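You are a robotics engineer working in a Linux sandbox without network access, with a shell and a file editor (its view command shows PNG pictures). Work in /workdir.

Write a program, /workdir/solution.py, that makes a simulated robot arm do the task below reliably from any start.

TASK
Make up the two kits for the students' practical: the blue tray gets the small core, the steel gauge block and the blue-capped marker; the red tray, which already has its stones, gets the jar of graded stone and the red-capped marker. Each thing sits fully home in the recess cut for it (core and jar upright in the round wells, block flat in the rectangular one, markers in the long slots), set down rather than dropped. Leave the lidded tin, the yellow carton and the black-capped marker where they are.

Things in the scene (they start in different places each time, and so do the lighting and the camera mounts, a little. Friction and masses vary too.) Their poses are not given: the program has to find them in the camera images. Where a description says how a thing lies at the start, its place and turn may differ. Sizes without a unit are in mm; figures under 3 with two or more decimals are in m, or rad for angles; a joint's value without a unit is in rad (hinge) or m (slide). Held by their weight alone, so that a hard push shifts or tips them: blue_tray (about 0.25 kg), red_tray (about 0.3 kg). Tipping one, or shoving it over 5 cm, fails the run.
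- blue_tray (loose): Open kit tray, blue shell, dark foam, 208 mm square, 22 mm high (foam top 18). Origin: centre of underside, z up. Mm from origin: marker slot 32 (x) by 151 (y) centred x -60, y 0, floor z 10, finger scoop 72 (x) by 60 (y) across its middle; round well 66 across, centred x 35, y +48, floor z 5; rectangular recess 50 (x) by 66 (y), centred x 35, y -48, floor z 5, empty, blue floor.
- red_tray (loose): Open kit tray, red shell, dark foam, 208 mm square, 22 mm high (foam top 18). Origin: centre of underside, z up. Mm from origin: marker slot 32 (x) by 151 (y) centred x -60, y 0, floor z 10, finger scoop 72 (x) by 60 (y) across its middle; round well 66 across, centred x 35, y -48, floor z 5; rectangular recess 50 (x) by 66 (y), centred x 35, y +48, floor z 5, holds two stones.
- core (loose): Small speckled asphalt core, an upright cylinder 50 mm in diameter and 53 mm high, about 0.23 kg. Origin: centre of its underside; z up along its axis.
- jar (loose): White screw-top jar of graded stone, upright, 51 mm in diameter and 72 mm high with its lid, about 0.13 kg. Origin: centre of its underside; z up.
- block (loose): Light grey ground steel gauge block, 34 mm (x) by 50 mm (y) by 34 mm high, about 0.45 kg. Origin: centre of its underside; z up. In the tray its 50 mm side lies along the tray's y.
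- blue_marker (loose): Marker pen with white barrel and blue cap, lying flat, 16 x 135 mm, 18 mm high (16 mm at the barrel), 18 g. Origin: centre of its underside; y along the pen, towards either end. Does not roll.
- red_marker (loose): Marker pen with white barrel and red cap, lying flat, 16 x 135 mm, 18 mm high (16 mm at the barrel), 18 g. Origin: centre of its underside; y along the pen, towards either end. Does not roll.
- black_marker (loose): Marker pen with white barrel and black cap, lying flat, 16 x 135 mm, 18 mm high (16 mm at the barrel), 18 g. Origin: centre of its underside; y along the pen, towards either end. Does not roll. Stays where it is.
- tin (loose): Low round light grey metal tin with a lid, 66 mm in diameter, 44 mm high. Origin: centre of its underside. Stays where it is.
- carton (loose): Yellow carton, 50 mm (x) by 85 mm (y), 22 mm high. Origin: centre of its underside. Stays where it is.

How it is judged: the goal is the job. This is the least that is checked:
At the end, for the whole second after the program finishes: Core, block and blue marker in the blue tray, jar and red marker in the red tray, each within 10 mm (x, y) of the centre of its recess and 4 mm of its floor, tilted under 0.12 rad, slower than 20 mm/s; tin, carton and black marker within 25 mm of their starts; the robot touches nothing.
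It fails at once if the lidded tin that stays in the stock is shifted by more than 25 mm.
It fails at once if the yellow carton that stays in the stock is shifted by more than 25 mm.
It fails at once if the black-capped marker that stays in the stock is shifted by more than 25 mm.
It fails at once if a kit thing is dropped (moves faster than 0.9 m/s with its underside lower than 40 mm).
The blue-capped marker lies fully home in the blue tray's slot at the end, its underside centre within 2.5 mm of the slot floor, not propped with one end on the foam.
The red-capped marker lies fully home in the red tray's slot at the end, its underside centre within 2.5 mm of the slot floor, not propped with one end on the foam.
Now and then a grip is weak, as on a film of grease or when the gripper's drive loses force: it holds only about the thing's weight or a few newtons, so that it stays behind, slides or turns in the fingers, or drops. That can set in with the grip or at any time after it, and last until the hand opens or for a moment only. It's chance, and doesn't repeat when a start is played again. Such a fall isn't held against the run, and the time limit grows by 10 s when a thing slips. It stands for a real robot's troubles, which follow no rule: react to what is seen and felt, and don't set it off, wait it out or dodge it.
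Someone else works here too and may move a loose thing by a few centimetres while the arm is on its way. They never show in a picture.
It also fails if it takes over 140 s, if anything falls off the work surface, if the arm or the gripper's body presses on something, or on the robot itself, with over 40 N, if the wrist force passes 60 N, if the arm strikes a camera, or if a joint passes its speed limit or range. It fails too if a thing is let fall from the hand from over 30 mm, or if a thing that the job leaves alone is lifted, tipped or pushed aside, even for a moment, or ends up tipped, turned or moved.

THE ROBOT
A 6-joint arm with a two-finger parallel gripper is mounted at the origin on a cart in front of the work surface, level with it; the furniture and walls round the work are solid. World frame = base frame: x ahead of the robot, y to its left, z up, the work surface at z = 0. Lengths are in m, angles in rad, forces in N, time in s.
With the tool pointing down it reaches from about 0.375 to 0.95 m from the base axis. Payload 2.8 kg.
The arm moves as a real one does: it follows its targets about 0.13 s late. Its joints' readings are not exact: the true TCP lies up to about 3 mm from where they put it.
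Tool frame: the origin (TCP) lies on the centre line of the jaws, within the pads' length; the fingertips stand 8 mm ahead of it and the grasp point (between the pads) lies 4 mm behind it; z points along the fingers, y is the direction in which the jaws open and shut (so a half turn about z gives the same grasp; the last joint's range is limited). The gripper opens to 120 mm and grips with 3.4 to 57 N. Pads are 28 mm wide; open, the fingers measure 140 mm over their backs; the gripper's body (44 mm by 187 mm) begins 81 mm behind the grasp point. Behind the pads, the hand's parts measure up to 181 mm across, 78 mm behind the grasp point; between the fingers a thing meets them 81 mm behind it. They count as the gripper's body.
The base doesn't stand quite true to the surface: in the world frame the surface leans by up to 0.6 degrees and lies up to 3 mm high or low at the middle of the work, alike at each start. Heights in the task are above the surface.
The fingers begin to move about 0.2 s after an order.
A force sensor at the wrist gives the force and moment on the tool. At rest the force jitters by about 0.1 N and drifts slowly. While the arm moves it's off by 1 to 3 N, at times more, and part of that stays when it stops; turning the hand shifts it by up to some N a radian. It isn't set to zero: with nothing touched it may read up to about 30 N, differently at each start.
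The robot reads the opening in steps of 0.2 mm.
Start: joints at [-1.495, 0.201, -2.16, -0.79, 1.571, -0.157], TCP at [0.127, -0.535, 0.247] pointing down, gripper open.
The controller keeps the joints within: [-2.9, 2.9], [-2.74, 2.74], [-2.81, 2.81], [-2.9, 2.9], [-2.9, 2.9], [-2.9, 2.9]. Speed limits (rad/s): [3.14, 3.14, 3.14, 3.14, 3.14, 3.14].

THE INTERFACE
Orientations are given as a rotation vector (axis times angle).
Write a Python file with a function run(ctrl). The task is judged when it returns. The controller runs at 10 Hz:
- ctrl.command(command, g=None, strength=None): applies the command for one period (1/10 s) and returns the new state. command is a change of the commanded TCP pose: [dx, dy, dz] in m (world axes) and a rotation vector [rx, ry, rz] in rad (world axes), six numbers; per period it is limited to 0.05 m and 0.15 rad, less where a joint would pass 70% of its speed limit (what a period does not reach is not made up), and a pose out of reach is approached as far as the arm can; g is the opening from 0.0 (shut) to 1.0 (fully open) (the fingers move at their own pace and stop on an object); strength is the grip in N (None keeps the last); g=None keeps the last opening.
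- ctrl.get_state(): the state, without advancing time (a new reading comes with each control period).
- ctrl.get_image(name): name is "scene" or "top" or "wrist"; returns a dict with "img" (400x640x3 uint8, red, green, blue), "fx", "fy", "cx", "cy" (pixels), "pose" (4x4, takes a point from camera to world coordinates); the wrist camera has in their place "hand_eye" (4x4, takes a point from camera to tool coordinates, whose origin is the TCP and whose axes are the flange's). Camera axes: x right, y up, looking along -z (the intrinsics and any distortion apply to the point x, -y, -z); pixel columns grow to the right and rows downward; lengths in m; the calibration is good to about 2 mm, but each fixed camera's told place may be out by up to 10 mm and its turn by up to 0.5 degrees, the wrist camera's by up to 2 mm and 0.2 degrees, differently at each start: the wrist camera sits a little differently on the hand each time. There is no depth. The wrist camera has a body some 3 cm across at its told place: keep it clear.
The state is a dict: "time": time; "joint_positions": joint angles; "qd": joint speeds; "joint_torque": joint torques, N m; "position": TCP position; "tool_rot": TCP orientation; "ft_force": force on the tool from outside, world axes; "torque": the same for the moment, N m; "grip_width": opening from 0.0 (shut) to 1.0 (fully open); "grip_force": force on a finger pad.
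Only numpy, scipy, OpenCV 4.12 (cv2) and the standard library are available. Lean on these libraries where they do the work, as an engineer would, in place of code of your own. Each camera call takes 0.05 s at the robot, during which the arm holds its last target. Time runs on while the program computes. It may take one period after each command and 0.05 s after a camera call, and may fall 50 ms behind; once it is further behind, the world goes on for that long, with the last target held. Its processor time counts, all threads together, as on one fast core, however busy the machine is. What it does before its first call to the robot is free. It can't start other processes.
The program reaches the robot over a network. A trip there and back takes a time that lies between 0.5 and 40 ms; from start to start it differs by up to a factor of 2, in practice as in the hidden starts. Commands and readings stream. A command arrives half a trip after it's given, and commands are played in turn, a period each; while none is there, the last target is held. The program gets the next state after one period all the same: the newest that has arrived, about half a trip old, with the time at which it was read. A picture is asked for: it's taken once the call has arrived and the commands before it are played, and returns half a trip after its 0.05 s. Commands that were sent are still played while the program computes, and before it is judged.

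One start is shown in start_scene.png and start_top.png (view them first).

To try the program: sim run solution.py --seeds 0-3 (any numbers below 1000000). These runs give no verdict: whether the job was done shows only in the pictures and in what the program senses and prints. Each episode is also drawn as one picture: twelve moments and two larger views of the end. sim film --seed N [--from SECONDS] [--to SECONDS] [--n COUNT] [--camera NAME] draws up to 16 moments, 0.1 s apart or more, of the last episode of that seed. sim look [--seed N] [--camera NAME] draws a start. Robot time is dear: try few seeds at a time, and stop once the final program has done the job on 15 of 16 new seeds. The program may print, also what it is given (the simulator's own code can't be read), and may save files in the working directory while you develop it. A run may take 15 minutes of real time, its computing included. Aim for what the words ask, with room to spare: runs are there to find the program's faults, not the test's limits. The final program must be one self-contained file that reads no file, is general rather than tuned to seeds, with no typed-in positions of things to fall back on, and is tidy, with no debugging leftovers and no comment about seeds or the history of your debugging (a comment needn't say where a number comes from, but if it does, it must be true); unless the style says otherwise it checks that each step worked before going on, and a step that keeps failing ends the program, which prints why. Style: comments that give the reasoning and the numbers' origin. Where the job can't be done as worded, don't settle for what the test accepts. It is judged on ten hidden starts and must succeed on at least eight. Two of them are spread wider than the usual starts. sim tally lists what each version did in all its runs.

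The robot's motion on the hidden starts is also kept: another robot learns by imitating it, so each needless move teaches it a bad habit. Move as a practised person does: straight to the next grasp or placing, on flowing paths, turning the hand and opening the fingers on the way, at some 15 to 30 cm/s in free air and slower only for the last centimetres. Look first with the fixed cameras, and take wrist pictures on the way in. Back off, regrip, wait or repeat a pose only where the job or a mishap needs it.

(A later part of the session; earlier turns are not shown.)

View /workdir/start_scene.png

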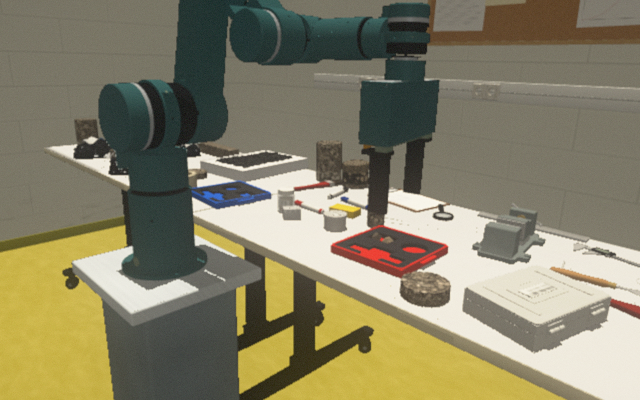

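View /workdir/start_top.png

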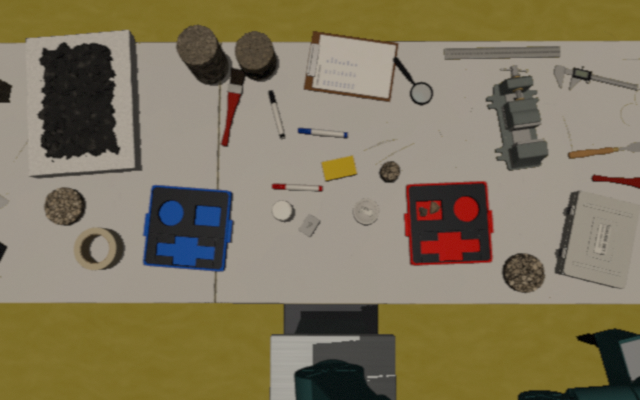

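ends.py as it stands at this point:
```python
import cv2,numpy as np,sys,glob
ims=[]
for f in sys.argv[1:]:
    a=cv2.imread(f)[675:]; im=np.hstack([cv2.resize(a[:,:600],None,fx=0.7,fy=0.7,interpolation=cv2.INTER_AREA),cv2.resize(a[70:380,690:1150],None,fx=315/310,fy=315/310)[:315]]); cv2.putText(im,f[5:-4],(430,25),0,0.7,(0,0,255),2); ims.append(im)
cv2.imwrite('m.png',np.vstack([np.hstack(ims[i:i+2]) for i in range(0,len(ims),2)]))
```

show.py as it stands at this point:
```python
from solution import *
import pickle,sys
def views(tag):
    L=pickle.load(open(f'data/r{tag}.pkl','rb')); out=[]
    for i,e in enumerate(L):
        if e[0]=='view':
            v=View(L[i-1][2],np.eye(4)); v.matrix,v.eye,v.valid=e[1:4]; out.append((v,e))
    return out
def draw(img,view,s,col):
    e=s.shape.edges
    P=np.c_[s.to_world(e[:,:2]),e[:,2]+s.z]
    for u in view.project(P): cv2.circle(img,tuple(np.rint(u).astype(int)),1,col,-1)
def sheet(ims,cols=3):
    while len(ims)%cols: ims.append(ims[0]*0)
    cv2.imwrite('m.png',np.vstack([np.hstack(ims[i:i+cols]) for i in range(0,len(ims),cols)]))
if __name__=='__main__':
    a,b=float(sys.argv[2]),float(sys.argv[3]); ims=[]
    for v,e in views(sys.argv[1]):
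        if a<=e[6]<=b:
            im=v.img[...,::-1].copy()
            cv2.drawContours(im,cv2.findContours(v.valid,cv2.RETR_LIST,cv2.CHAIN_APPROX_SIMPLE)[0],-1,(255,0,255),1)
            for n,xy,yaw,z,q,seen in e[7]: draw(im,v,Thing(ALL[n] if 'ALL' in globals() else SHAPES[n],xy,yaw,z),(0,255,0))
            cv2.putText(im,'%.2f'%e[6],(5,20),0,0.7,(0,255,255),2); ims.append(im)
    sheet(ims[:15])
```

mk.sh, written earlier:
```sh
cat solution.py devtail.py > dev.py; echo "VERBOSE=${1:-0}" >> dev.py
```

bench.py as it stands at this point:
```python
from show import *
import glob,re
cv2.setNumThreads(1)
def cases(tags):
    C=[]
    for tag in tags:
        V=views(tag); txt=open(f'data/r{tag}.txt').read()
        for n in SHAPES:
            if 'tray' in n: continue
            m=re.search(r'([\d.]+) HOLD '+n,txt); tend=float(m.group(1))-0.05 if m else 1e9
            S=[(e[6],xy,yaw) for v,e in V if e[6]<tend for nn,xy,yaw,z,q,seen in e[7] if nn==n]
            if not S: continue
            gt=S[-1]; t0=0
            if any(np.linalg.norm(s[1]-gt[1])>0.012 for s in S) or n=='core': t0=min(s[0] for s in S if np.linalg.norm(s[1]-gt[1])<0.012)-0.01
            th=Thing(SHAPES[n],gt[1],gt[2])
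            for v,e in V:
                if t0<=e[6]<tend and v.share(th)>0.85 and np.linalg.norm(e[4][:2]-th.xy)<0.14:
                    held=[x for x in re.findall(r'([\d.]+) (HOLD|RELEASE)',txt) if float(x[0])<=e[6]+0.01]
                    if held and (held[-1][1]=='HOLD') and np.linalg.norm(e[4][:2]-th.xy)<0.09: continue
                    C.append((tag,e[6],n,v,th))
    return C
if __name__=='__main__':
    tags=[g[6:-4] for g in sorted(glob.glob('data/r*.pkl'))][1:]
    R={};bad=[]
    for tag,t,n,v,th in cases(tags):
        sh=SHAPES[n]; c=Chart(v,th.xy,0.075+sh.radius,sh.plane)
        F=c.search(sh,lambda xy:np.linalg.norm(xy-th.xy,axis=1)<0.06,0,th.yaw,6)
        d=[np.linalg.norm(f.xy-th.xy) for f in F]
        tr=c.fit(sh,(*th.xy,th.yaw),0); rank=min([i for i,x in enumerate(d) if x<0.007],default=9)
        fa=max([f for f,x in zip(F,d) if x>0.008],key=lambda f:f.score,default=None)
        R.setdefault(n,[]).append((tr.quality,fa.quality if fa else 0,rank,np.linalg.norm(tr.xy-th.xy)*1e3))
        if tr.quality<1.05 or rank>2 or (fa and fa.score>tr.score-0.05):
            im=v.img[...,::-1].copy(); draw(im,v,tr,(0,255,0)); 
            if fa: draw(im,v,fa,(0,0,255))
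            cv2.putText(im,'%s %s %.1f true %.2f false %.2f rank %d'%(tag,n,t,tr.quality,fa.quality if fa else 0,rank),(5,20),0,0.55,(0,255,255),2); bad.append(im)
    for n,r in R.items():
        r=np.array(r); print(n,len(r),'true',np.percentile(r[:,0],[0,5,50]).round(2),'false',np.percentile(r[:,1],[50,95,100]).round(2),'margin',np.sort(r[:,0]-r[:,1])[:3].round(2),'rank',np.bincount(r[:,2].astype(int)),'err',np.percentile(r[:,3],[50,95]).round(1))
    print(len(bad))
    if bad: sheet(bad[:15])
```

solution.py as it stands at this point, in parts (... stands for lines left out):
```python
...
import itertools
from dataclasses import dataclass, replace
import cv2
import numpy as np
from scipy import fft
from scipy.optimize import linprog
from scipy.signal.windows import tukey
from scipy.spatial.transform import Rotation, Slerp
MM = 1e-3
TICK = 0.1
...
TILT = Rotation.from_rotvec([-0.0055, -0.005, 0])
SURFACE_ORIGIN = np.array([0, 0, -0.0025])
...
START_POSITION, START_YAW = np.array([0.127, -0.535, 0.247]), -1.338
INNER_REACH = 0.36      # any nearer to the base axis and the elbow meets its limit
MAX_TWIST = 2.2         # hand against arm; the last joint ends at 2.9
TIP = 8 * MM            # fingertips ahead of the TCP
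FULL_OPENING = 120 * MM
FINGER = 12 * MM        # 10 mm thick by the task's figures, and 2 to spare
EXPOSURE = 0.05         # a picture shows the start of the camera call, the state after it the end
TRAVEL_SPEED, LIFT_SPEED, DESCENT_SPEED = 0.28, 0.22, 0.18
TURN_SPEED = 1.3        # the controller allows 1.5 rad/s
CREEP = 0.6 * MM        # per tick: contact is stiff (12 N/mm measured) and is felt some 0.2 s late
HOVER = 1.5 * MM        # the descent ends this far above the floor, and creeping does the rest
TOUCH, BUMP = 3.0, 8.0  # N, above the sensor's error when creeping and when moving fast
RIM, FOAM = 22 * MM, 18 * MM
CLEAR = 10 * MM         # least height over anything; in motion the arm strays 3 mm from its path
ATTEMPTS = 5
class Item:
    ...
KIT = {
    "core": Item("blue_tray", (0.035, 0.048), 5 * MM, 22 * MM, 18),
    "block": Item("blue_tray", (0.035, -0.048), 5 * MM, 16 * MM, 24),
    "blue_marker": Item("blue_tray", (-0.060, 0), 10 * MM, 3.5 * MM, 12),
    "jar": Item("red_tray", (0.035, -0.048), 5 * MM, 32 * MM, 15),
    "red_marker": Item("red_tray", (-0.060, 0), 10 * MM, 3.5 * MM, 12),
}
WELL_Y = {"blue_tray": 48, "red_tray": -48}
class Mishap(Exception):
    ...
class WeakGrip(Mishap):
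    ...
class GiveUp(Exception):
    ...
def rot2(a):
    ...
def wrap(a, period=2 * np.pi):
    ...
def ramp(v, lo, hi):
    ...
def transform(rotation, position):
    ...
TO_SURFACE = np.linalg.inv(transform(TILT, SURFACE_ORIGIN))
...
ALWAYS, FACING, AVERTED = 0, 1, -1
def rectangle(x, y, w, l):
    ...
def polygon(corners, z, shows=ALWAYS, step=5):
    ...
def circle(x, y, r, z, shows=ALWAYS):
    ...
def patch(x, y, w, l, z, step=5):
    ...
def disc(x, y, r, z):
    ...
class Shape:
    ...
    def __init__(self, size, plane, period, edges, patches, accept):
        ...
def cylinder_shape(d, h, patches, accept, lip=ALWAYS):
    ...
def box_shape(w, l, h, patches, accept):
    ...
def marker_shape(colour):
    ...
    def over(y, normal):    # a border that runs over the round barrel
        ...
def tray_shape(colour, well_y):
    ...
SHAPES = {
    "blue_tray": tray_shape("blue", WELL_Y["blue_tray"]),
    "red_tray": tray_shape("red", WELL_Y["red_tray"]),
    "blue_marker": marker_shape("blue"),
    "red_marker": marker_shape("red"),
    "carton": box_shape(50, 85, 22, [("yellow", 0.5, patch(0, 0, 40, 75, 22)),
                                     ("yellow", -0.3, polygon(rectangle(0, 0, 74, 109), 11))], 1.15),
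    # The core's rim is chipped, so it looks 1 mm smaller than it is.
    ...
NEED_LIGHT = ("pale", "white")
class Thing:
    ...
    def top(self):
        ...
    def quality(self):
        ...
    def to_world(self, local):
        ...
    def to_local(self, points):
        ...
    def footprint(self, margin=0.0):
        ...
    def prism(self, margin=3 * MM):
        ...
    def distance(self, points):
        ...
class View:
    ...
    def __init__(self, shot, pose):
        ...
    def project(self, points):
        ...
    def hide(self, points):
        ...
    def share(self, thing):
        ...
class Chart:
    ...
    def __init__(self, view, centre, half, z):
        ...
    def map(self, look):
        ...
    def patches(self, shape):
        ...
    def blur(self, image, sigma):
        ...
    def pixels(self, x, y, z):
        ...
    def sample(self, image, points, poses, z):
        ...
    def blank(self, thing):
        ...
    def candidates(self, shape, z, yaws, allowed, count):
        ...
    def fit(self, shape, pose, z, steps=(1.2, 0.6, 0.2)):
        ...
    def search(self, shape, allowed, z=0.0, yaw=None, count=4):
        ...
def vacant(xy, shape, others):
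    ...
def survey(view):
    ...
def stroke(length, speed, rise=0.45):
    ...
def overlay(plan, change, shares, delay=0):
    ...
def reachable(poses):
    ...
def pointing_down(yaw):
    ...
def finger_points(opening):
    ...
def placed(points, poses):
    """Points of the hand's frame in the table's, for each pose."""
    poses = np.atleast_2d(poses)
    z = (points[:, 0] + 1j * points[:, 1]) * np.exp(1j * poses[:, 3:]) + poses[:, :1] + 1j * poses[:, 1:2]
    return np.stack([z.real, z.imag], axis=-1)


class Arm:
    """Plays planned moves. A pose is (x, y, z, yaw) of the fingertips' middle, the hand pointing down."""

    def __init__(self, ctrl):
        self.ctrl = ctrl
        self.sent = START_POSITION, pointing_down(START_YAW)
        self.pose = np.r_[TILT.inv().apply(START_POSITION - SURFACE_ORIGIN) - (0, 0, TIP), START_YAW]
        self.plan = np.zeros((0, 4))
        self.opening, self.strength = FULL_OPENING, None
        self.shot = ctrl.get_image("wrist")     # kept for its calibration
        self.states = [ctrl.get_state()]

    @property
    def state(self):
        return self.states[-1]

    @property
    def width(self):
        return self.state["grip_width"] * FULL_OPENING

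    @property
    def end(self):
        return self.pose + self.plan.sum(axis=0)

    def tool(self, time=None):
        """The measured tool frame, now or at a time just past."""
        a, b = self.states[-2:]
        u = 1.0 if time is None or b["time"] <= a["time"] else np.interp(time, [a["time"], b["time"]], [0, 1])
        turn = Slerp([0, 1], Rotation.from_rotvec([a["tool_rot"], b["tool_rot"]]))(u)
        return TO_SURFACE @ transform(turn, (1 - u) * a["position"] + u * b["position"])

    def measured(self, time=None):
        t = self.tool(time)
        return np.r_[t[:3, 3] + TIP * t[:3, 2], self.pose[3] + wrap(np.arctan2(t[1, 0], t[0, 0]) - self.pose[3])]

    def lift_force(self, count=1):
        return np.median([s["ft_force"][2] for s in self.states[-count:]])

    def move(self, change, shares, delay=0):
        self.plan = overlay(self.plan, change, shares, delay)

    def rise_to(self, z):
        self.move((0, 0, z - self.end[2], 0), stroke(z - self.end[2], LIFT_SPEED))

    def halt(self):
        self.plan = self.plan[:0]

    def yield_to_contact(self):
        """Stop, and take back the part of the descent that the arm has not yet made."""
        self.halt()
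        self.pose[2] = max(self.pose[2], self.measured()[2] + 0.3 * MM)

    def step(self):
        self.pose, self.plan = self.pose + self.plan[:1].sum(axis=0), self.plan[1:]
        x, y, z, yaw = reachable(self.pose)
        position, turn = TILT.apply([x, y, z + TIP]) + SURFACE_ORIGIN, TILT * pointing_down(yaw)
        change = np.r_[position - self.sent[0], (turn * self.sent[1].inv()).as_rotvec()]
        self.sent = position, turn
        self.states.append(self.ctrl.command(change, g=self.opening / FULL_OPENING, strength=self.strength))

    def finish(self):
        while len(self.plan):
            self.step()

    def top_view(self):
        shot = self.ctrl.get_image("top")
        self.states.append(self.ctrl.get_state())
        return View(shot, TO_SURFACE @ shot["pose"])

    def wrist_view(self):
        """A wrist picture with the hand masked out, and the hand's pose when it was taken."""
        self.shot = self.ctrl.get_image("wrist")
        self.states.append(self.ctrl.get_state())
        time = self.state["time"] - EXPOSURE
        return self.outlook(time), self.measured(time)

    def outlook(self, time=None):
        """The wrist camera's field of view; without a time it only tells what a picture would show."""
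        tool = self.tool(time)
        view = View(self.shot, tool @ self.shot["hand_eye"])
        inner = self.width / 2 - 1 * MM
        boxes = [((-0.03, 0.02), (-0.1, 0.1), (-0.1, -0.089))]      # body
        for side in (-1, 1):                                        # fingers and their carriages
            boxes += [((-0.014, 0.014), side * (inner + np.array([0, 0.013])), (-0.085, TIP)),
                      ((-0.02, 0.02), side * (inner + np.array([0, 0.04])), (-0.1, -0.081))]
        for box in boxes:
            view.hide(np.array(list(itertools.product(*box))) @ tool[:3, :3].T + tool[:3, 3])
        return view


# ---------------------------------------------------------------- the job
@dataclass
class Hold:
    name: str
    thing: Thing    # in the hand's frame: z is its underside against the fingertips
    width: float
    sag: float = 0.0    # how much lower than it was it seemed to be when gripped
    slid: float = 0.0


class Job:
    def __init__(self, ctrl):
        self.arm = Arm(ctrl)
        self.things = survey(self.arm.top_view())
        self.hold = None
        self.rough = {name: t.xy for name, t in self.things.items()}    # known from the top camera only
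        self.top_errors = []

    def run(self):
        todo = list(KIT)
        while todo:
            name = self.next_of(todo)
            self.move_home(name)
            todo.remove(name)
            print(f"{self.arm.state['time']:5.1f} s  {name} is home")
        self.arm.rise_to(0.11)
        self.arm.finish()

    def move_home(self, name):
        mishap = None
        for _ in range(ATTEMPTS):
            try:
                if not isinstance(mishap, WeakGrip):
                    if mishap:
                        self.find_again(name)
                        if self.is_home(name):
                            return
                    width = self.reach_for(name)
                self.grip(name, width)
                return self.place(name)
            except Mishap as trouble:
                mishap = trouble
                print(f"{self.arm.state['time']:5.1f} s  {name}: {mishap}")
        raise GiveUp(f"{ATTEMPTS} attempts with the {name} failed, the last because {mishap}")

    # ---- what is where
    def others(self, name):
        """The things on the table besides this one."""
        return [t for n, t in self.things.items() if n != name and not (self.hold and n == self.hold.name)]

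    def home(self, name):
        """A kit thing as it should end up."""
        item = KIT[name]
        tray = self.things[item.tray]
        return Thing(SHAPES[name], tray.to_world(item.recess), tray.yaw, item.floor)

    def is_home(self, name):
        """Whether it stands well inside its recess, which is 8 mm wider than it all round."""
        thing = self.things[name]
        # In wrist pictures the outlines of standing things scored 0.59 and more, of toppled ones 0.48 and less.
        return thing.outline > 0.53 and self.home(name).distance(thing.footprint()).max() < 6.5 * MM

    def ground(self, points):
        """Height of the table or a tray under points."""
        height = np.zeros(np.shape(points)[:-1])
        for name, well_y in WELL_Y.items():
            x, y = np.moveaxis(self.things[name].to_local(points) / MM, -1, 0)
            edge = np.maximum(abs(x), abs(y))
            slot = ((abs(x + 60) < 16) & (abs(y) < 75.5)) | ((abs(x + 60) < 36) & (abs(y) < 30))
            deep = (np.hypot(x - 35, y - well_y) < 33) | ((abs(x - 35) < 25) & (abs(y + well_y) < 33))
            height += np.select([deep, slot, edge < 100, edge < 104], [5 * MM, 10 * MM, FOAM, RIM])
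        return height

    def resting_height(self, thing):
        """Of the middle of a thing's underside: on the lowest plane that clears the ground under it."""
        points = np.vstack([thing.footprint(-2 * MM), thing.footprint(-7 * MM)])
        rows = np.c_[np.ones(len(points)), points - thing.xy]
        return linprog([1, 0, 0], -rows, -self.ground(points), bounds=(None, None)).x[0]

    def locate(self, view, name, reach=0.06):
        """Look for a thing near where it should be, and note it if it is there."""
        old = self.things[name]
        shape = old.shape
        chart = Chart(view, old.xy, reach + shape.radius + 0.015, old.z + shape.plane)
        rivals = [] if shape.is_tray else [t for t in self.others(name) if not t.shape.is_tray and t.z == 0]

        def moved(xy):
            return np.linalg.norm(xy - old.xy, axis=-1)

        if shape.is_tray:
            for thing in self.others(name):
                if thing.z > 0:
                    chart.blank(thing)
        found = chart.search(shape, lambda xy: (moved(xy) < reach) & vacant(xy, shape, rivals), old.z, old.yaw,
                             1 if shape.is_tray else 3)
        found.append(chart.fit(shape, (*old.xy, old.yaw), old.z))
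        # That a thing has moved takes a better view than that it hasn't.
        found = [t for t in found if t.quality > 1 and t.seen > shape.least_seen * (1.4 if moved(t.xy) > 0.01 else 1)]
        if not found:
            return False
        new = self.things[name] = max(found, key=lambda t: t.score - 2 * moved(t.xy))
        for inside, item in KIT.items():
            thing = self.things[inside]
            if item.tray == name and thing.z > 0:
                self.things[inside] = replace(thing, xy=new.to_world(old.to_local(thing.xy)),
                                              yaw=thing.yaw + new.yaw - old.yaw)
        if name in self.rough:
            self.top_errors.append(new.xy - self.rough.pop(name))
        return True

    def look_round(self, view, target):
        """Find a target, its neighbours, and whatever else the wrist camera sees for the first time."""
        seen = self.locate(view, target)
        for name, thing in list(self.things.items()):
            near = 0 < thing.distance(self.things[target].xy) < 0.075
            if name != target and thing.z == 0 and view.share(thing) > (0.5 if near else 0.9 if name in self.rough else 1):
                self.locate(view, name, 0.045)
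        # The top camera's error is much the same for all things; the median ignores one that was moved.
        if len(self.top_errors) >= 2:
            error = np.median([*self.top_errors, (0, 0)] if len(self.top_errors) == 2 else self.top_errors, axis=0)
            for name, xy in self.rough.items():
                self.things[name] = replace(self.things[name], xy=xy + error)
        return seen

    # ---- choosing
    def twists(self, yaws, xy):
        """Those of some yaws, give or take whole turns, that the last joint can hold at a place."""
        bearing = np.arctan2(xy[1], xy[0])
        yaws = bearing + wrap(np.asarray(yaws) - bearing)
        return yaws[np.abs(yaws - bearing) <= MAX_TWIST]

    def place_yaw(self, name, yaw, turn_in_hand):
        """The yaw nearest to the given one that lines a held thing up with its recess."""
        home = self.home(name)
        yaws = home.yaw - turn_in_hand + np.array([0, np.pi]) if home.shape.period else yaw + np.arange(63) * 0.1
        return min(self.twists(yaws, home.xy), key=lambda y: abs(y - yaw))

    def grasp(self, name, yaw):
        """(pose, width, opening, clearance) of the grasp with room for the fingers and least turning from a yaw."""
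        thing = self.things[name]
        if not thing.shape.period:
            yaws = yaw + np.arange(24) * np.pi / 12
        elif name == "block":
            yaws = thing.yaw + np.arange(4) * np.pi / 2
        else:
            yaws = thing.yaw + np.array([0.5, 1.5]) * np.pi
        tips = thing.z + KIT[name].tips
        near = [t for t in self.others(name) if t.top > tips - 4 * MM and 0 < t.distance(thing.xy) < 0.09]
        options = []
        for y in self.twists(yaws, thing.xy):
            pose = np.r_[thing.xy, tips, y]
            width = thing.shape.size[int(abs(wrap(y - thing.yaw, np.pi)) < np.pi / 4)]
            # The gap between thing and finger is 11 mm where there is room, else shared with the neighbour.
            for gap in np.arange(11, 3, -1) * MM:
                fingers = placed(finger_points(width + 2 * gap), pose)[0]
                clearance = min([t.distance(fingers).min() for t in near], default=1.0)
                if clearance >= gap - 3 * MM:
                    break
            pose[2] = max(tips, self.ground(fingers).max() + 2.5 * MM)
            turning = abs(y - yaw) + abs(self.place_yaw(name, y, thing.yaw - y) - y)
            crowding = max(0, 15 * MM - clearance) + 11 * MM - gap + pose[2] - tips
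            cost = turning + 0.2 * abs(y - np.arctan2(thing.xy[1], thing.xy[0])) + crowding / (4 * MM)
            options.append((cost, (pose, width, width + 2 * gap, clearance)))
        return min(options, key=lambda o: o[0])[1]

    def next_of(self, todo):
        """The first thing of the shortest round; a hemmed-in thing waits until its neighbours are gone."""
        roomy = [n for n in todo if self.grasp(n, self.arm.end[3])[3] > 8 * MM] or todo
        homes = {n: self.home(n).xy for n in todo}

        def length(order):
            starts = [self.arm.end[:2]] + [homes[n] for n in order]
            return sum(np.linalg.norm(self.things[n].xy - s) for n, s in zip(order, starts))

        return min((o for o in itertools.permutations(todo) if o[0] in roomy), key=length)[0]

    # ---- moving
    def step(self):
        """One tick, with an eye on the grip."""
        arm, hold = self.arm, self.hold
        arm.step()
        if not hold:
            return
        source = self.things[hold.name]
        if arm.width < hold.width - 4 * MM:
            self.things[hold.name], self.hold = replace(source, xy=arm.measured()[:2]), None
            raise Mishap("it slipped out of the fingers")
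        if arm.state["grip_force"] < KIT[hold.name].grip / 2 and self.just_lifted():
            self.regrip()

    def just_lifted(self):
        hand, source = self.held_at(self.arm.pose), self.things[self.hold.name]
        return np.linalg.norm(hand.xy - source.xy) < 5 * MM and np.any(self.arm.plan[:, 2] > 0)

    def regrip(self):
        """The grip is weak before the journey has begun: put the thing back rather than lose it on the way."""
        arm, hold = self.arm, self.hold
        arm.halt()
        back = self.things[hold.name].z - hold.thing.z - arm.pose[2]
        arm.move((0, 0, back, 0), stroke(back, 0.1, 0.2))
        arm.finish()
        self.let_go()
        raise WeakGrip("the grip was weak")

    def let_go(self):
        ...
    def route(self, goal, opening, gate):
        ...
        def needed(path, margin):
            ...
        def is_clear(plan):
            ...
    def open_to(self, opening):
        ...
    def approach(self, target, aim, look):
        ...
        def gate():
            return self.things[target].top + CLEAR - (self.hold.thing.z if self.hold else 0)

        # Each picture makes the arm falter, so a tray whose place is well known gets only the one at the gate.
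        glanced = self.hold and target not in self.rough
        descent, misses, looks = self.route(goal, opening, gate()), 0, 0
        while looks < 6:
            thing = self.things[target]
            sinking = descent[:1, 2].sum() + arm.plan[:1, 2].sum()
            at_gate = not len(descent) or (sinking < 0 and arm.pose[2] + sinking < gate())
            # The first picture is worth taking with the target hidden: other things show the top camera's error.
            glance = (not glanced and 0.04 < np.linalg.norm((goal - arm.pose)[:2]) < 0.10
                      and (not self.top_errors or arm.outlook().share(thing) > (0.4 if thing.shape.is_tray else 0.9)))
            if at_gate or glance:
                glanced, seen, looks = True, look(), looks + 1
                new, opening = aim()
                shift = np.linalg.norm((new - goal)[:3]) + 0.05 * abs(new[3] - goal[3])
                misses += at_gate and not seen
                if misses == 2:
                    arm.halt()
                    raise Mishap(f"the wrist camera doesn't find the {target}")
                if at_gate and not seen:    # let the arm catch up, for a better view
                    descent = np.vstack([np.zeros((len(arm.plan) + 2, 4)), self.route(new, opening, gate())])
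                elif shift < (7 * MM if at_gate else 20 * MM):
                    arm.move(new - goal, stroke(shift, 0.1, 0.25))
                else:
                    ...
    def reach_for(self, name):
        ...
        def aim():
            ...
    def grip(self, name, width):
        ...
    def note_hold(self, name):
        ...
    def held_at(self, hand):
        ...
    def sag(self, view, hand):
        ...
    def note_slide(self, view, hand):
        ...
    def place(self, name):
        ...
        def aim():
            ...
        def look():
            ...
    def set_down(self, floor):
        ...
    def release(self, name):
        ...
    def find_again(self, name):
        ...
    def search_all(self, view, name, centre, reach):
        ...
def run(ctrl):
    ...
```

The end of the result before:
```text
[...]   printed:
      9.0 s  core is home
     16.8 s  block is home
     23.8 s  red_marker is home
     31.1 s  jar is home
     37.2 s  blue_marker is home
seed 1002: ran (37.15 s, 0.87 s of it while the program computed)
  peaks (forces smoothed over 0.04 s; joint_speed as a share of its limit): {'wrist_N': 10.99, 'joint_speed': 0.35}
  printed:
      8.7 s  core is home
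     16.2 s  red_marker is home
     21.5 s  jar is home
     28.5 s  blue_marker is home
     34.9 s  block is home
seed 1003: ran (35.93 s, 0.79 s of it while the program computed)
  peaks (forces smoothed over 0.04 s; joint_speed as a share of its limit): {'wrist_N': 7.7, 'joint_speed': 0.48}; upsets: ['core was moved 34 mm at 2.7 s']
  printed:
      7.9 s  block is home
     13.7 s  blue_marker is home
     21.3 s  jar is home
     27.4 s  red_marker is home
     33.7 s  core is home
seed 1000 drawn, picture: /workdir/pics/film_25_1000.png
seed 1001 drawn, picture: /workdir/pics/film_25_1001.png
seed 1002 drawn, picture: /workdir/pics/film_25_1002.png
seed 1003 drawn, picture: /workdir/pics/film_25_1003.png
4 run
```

```bash
cd /workdir; python3 ends.py pics/film_25_*.png; sim film --seed 1000 --from 27.6 --to 32.1 --n 16 --camera wrist
```

View /workdir/m.png

```text
picture: /workdir/pics/part_0_1000.png
```

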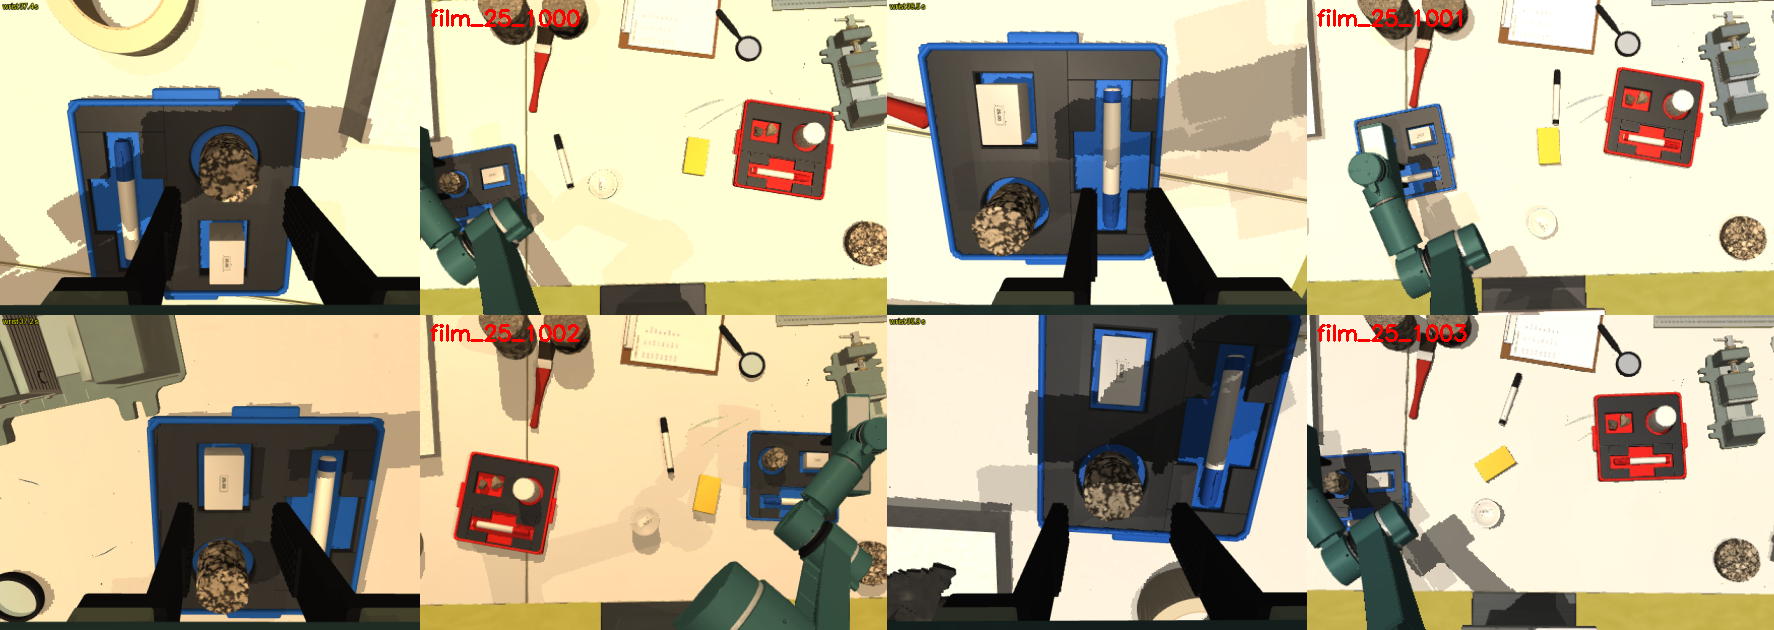

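View /workdir/pics/part_0_1000.png

```bash
cd /workdir; sim run solution.py --seeds 1004-1009 | grep -v "printed:"; python3 ends.py pics/film_*_100[4-9].png
```

View /workdir/m.png

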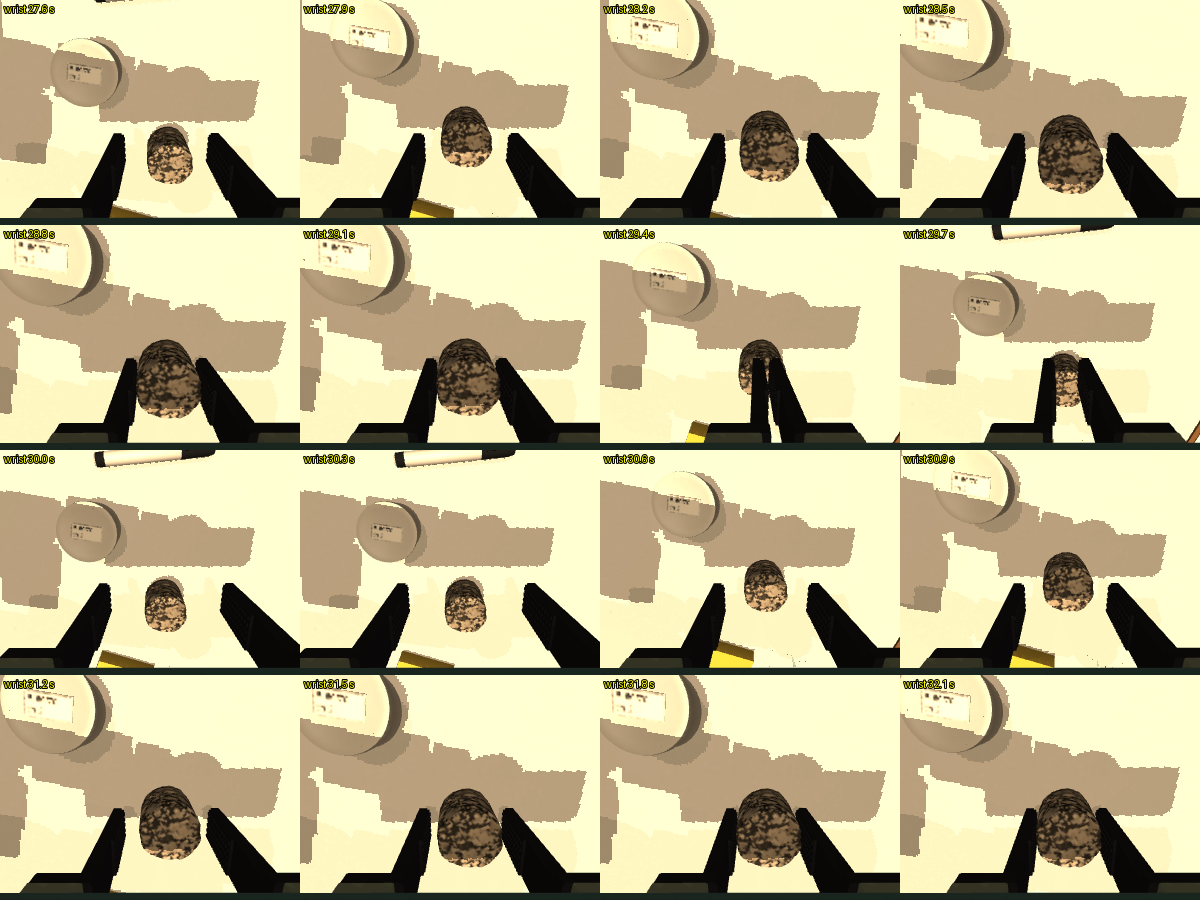

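```text
seed 1004: ran (47.74 s, 1.4 s of it while the program computed)
  peaks (forces smoothed over 0.04 s; joint_speed as a share of its limit): {'wrist_N': 13.37, 'joint_speed': 0.6}; upsets: ['core was moved 32 mm at 9.0 s']
      7.0 s  jar is home
     13.9 s  blue_marker is home
     19.3 s  block is home
     25.6 s  core is home
     31.9 s  red_marker: it doesn't stand fully in its recess
     36.7 s  red_marker: it doesn't stand fully in its recess
     40.9 s  red_marker: it doesn't stand fully in its recess
     45.5 s  red_marker is home
seed 1005: ran (34.65 s, 0.87 s of it while the program computed)
  peaks (forces smoothed over 0.04 s; joint_speed as a share of its limit): {'wrist_N': 13.78, 'joint_speed': 0.31}
      8.0 s  block is home
     13.8 s  red_marker is home
     19.9 s  core is home
     26.3 s  blue_marker is home
     32.5 s  jar is home
seed 1006: ran (35.08 s, 0.79 s of it while the program computed)
  peaks (forces smoothed over 0.04 s; joint_speed as a share of its limit): {'wrist_N': 11.03, 'joint_speed': 0.5}; upsets: ['core was moved 27 mm at 2.8 s']
      7.4 s  block is home
     13.8 s  blue_marker is home
     20.6 s  jar is home
     26.7 s  red_marker is home
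     32.9 s  core is home
seed 1007: ran (34.38 s, 0.92 s of it while the program computed)
  peaks (forces smoothed over 0.04 s; joint_speed as a share of its limit): {'wrist_N': 10.54, 'joint_speed': 0.28}; upsets: ['core was moved 19 mm at 2.7 s']
      7.8 s  core is home
     10.9 s  jar: the grip was weak
     14.4 s  jar is home
     20.4 s  block is home
     25.7 s  blue_marker is home
     32.1 s  red_marker is home
seed 1008: ran (34.2 s, 0.73 s of it while the program computed)
  peaks (forces smoothed over 0.04 s; joint_speed as a share of its limit): {'wrist_N': 10.07, 'joint_speed': 0.44}; upsets: ['core was moved 19 mm at 5.1 s']
      8.0 s  jar is home
     14.3 s  red_marker is home
     20.9 s  block is home
     26.7 s  core is home
     32.0 s  blue_marker is home
seed 1009: ran (36.38 s, 0.57 s of it while the program computed)
  peaks (forces smoothed over 0.04 s; joint_speed as a share of its limit): {'wrist_N': 8.7, 'joint_speed': 0.47}; upsets: ['core was moved 32 mm at 2.2 s']
      8.7 s  core is home
     15.2 s  red_marker is home
     21.1 s  block is home
     27.7 s  jar is home
     34.2 s  blue_marker is home
seed 1004 drawn, picture: /workdir/pics/film_31_1004.png
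seed 1005 drawn, picture: /workdir/pics/film_31_1005.png
seed 1006 drawn, picture: /workdir/pics/film_31_1006.png
seed 1007 drawn, picture: /workdir/pics/film_31_1007.png
seed 1008 drawn, picture: /workdir/pics/film_31_1008.png
seed 1009 drawn, picture: /workdir/pics/film_31_1009.png
6 run
```

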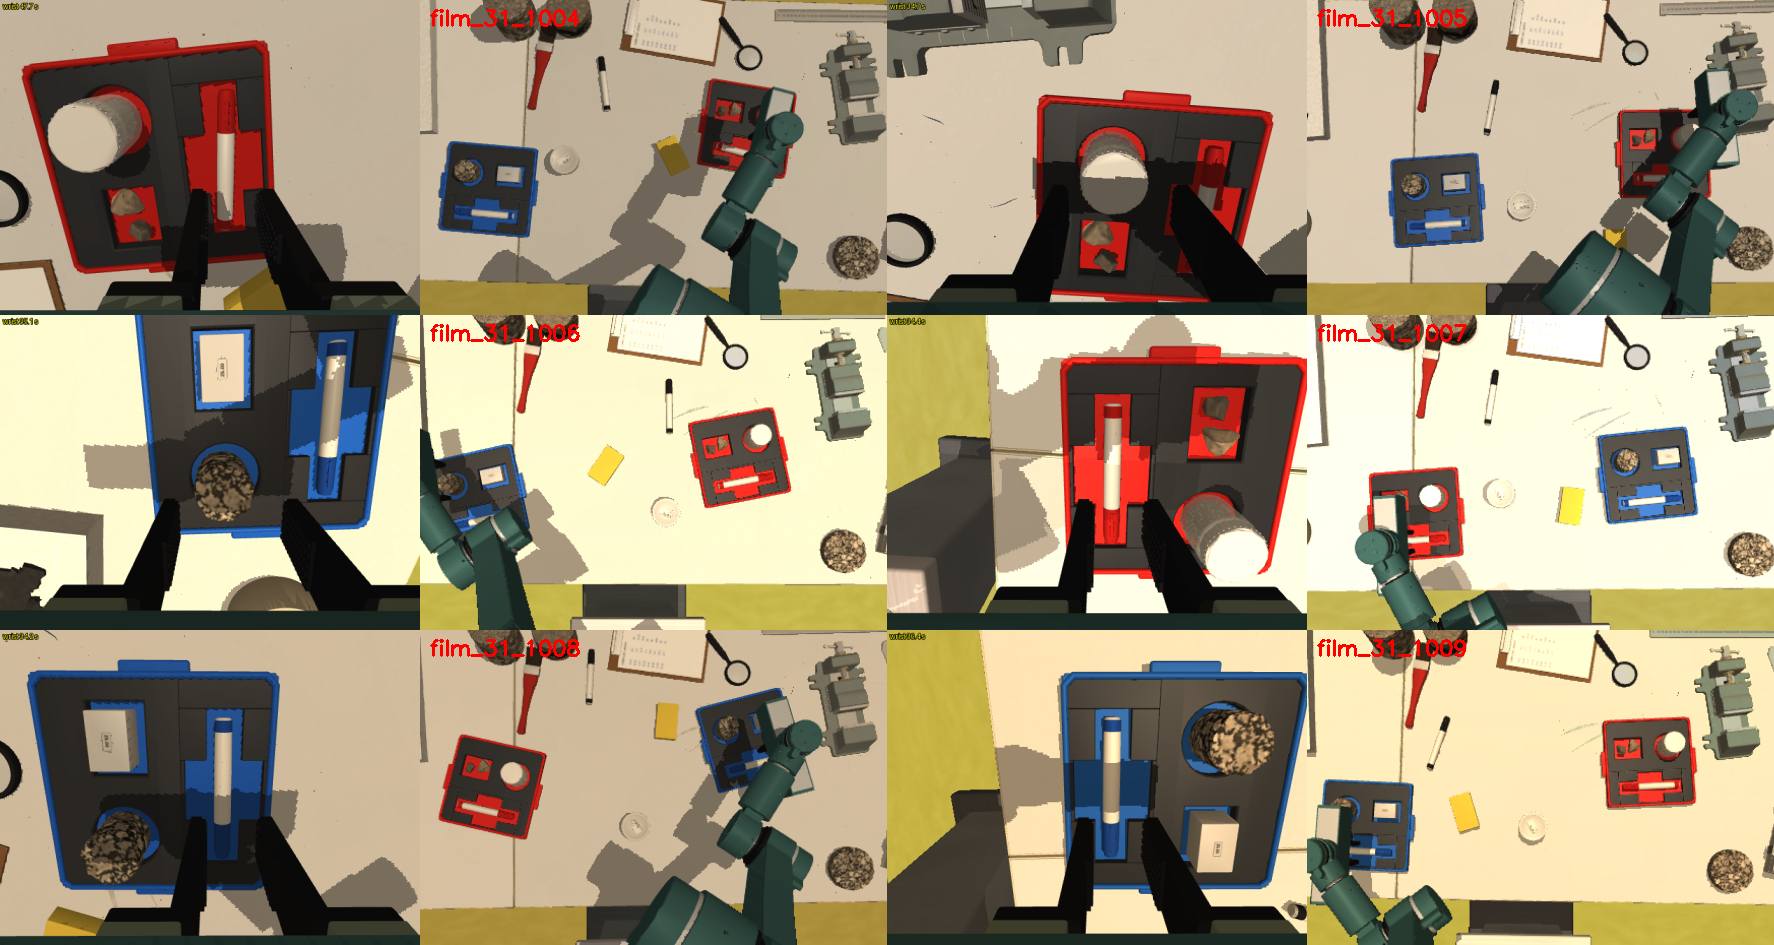

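```bash
cd /workdir; sim film --seed 1004 --from 29.5 --to 45 --n 16 --camera wrist; sh mk.sh 1; sim run dev.py --seeds 1004 | tail -42
```

```text
picture: /workdir/pics/part_1_1004.png
     25.9 s  core is home
     32.1 s  red_marker is home
    log 220623034
      2.18   locate jar False  d 0.0
      2.76   locate jar True [ 405.5 -212.9] yaw 0.000 z 0.0 q 1.48 seen 1.00 d 13.5
      4.04 HOLD jar [ 0.7 -0.4] yaw 1.571 z -31.9 q 1.33 seen 0.58 w 49.9 F 15.0 sag 3.0
      5.22   locate red_tray True [ 611.5 -224.4] yaw 0.026 z 0.0 q 1.99 seen 0.76 d 16.4
      5.95   locate red_tray True [ 608.3 -222.6] yaw 0.027 z 0.0 q 1.48 seen 0.46 d 3.7
      7.18 RELEASE jar dz -0.1 off [ 2.6 -1.7] turn 0.000 outline 0.76 seen 0.84
      8.87   locate blue_marker True [638.9  -1. ] yaw -1.009 z 0.0 q 1.55 seen 1.00 d 14.8
      8.87   locate carton True [536.3 -50.5] yaw 2.046 z 0.0 q 1.26 seen 0.50 d 14.2
      9.70   locate blue_marker True [639.   -5.3] yaw -1.009 z 0.0 q 1.56 seen 1.00 d 4.3
     10.48 HOLD blue_marker [-0.1  1. ] yaw -1.571 z -3.8 q 1.51 seen 0.49 w 16.3 F 12.0 sag 0.0
     12.47 SLIDE blue_marker 0.0 grip 2.2
     12.47   locate blue_tray True [444.  379.2] yaw -0.060 z 0.0 q 1.97 seen 0.66 d 4.6
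     13.04 SLIDE blue_marker 0.0 grip 2.2
     13.04   locate blue_tray True [446.  376.6] yaw -0.065 z 0.0 q 1.90 seen 0.72 d 3.3
     14.22 RELEASE blue_marker dz -1.2 off [ 1.4 -0.1] turn 0.003 outline 0.76 seen 0.87
     15.41   locate block True [427.9 164.2] yaw 1.228 z 0.0 q 1.50 seen 1.00 d 6.0
     15.41   locate tin True [517.9 196.8] yaw 0.000 z 0.0 q 1.35 seen 0.64 d 5.3
     15.88   locate block True [427.5 167.6] yaw 1.215 z 0.0 q 1.47 seen 1.00 d 3.4
     15.88   locate tin True [517.4 200.1] yaw 0.000 z 0.0 q 1.37 seen 1.00 d 3.3
     16.67 HOLD block [ 0.3 -0.4] yaw 0.000 z -16.5 q 1.40 seen 0.58 w 49.9 F 23.9 sag 1.5
     18.45   locate blue_tray True [445.  379.4] yaw -0.060 z 0.0 q 1.97 seen 0.53 d 3.0
     19.52 RELEASE block dz 0.0 off [0.9 1.5] turn 0.007 outline 0.84 seen 0.92
     20.51   locate core False  d 0.0
     20.51   locate tin True [516.  198.7] yaw 0.000 z 0.0 q 1.28 seen 0.91 d 2.0
     21.19   locate core True [467.1  97.1] yaw 0.000 z 0.0 q 1.40 seen 1.00 d 33.8
     21.19   locate tin True [516.8 200.3] yaw 0.000 z 0.0 q 1.50 seen 1.00 d 1.8
     21.77   locate core True [468.3  96.7] yaw 0.000 z 0.0 q 1.44 seen 1.00 d 1.3
     21.77   locate tin True [517.7 200. ] yaw 0.000 z 0.0 q 1.36 seen 0.71 d 0.9
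     22.75 HOLD core [ 0.1 -0.1] yaw 0.000 z -22.1 q 1.55 seen 0.63 w 49.8 F 18.0 sag 1.5
     24.73   locate blue_tray True [444.8 378.8] yaw -0.061 z 0.0 q 1.72 seen 0.35 d 0.6
     25.86 RELEASE core dz 0.0 off [0.9 1. ] turn 0.000 outline 0.65 seen 0.92
     27.14   locate red_marker True [643.9 201.6] yaw -1.710 z 0.0 q 1.54 seen 1.00 d 4.7
     27.82   locate red_marker True [642.7 199. ] yaw -1.704 z 0.0 q 1.57 seen 1.00 d 2.9
     27.82   locate black_marker True [705.6 117.7] yaw -1.423 z 0.0 q 1.47 seen 0.88 d 1.0
     28.65 HOLD red_marker [-0.7  0.3] yaw -1.571 z -3.5 q 1.50 seen 0.50 w 16.3 F 12.0 sag 0.0
     31.03   locate red_tray True [ 608.9 -223.8] yaw 0.026 z 0.0 q 1.66 seen 0.67 d 1.3
     32.12 RELEASE red_marker dz 0.1 off [ 0.9 -0.3] turn 0.003 outline 0.78 seen 0.88
seed 1004 drawn, picture: /workdir/pics/film_32_1004.png
1 run
```

View /workdir/pics/part_1_1004.png

```bash
cd /workdir; python3 show.py 220623034 27.5 33
```

View /workdir/m.png

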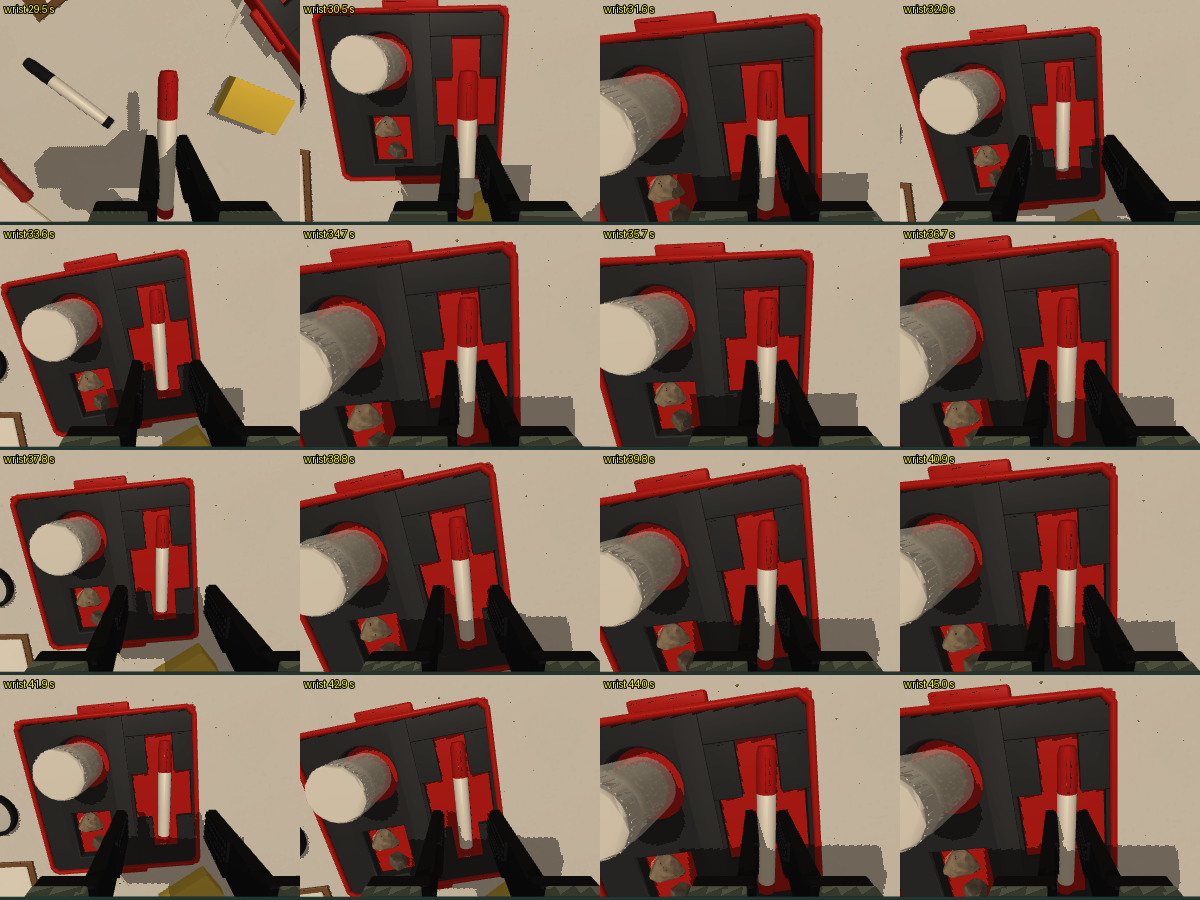

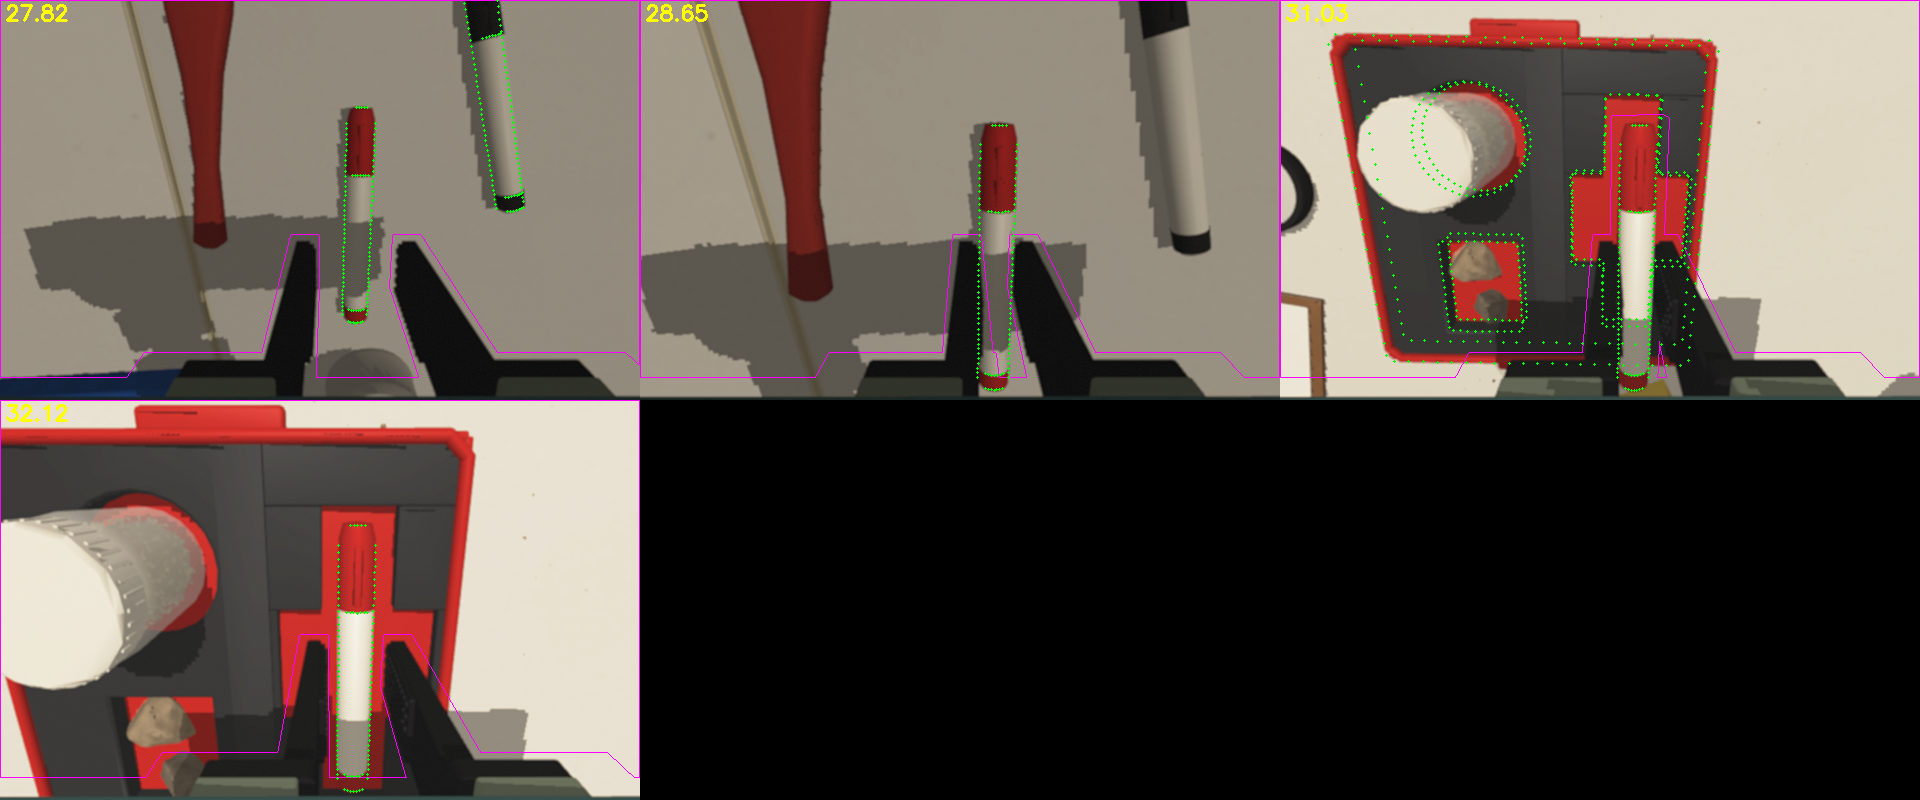

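```bash
cd /workdir; python3 - <<'E'
s=open('solution.py').read()
def rep(a,b):
    global s
    assert a in s,a
    s=s.replace(a,b)
def between(a,b,new):
    global s
    i=s.index(a); j=s.index(b,i); s=s[:i]+new+s[j:]
between("    def step(self):\n        self.pose, self.plan","    def finish(self)",'''    def step(self):
        self.pose, self.plan = self.pose + self.plan[:1].sum(axis=0), self.plan[1:]
        self.targets.append(reachable(self.pose))
        x, y, z, yaw = self.targets[-1]
        position, turn = self.sent
        change = np.r_[TILT.apply([x, y, z + TIP]) + SURFACE_ORIGIN - position,
                       (TILT * pointing_down(yaw) * turn.inv()).as_rotvec()]
        # The controller drops what exceeds 0.05 m or 0.15 rad, so such a rest is kept for the next tick.
        change /= max(1, np.linalg.norm(change[:3]) / 0.045, np.linalg.norm(change[3:]) / 0.145)
        self.sent = position + change[:3], Rotation.from_rotvec(change[3:]) * turn
        self.states.append(self.ctrl.command(change, g=self.opening / FULL_OPENING, strength=self.strength))
        self.check_following()

    def check_following(self):
        """Make up what the controller has dropped to spare a fast joint.

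        Lag alone keeps each coordinate within the range of its last five targets, give or take the arm's sway.
        """
        if len(self.targets) < 5:
            return
        measured, recent = self.measured(), np.array(self.targets[-5:])
        error = measured - np.clip(measured, recent.min(axis=0), recent.max(axis=0))
        error[np.abs(error) < (6 * MM, 6 * MM, 6 * MM, 0.025)] = 0
        if error.any():
            self.sent = self.sent[0] + error[:3], Rotation.from_euler("z", error[3]) * self.sent[1]
            self.targets.clear()    # the correction needs time to show

''')
rep("        self.plan = np.zeros((0, 4))\n","        self.plan, self.targets = np.zeros((0, 4)), []\n")
rep("        self.sent = START_POSITION, pointing_down(START_YAW)\n","        self.sent = START_POSITION, pointing_down(START_YAW)    # the controller's target, in the world frame\n")
rep('''                    arm.move(new - goal, stroke(shift, 0.1, 0.25))
''','''                    arm.move(new - goal, stroke(shift, 0.1, 0.25))
''')
open('solution.py','w').write(s)
E
cat > t7.py <<'E'
from solution import *
import pickle,glob
for g in sorted(glob.glob('data/r*.pkl'))[3:]:
    L=[e for e in pickle.load(open(g,'rb')) if e[0]=='cmd']; T=reachable([e[4] for e in L]); E=[]
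    for i in range(4,len(L)):
        s=L[i][3]; t=TO_SURFACE@transform(Rotation.from_rotvec(s['tool_rot']),s['position']); m=np.r_[t[:3,3]+TIP*t[:3,2],T[i,3]+wrap(np.arctan2(t[1,0],t[0,0])-T[i,3])]
        r=T[i-4:i+1]; E.append(abs(m-np.clip(m,r.min(0),r.max(0))))
    print(g,(np.max(E,0)*1e3).round(1),'max turn/tick %.3f'%max(np.linalg.norm(e[1][3:]) for e in L))
E
python3 t7.py
```

```text
data/r219167620.pkl [3.8 2.8 3.4 6.8] max turn/tick 0.146
data/r219168182.pkl [4.2 2.1 4.6 5.2] max turn/tick 0.139
data/r219168477.pkl [3.3 2.3 3.7 3.8] max turn/tick 0.127
data/r219194316.pkl [3.5 2.3 4.  5.1] max turn/tick 0.130
data/r219803642.pkl [2.8 2.6 4.  5.5] max turn/tick 0.135
data/r219822600.pkl [3.5 2.1 3.8 6.8] max turn/tick 0.127
data/r219829473.pkl [2.7 2.6 4.1 7.7] max turn/tick 0.109
data/r219834517.pkl [5.  2.5 3.4 5. ] max turn/tick 0.129
data/r219944126.pkl [4.5 4.  4.8 8.4] max turn/tick 0.132
data/r219953053.pkl [4.2 3.7 4.3 6.9] max turn/tick 0.127
data/r220164228.pkl [4.3 1.9 3.6 5.3] max turn/tick 0.121
data/r220166922.pkl [4.3 2.5 3.1 8.7] max turn/tick 0.100
data/r220172991.pkl [3.2 2.6 3.5 9.3] max turn/tick 0.133
data/r220178953.pkl [2.8 2.6 4.6 6.4] max turn/tick 0.127
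data/r220623034.pkl [3.9 2.5 2.9 5.7] max turn/tick 0.128
```

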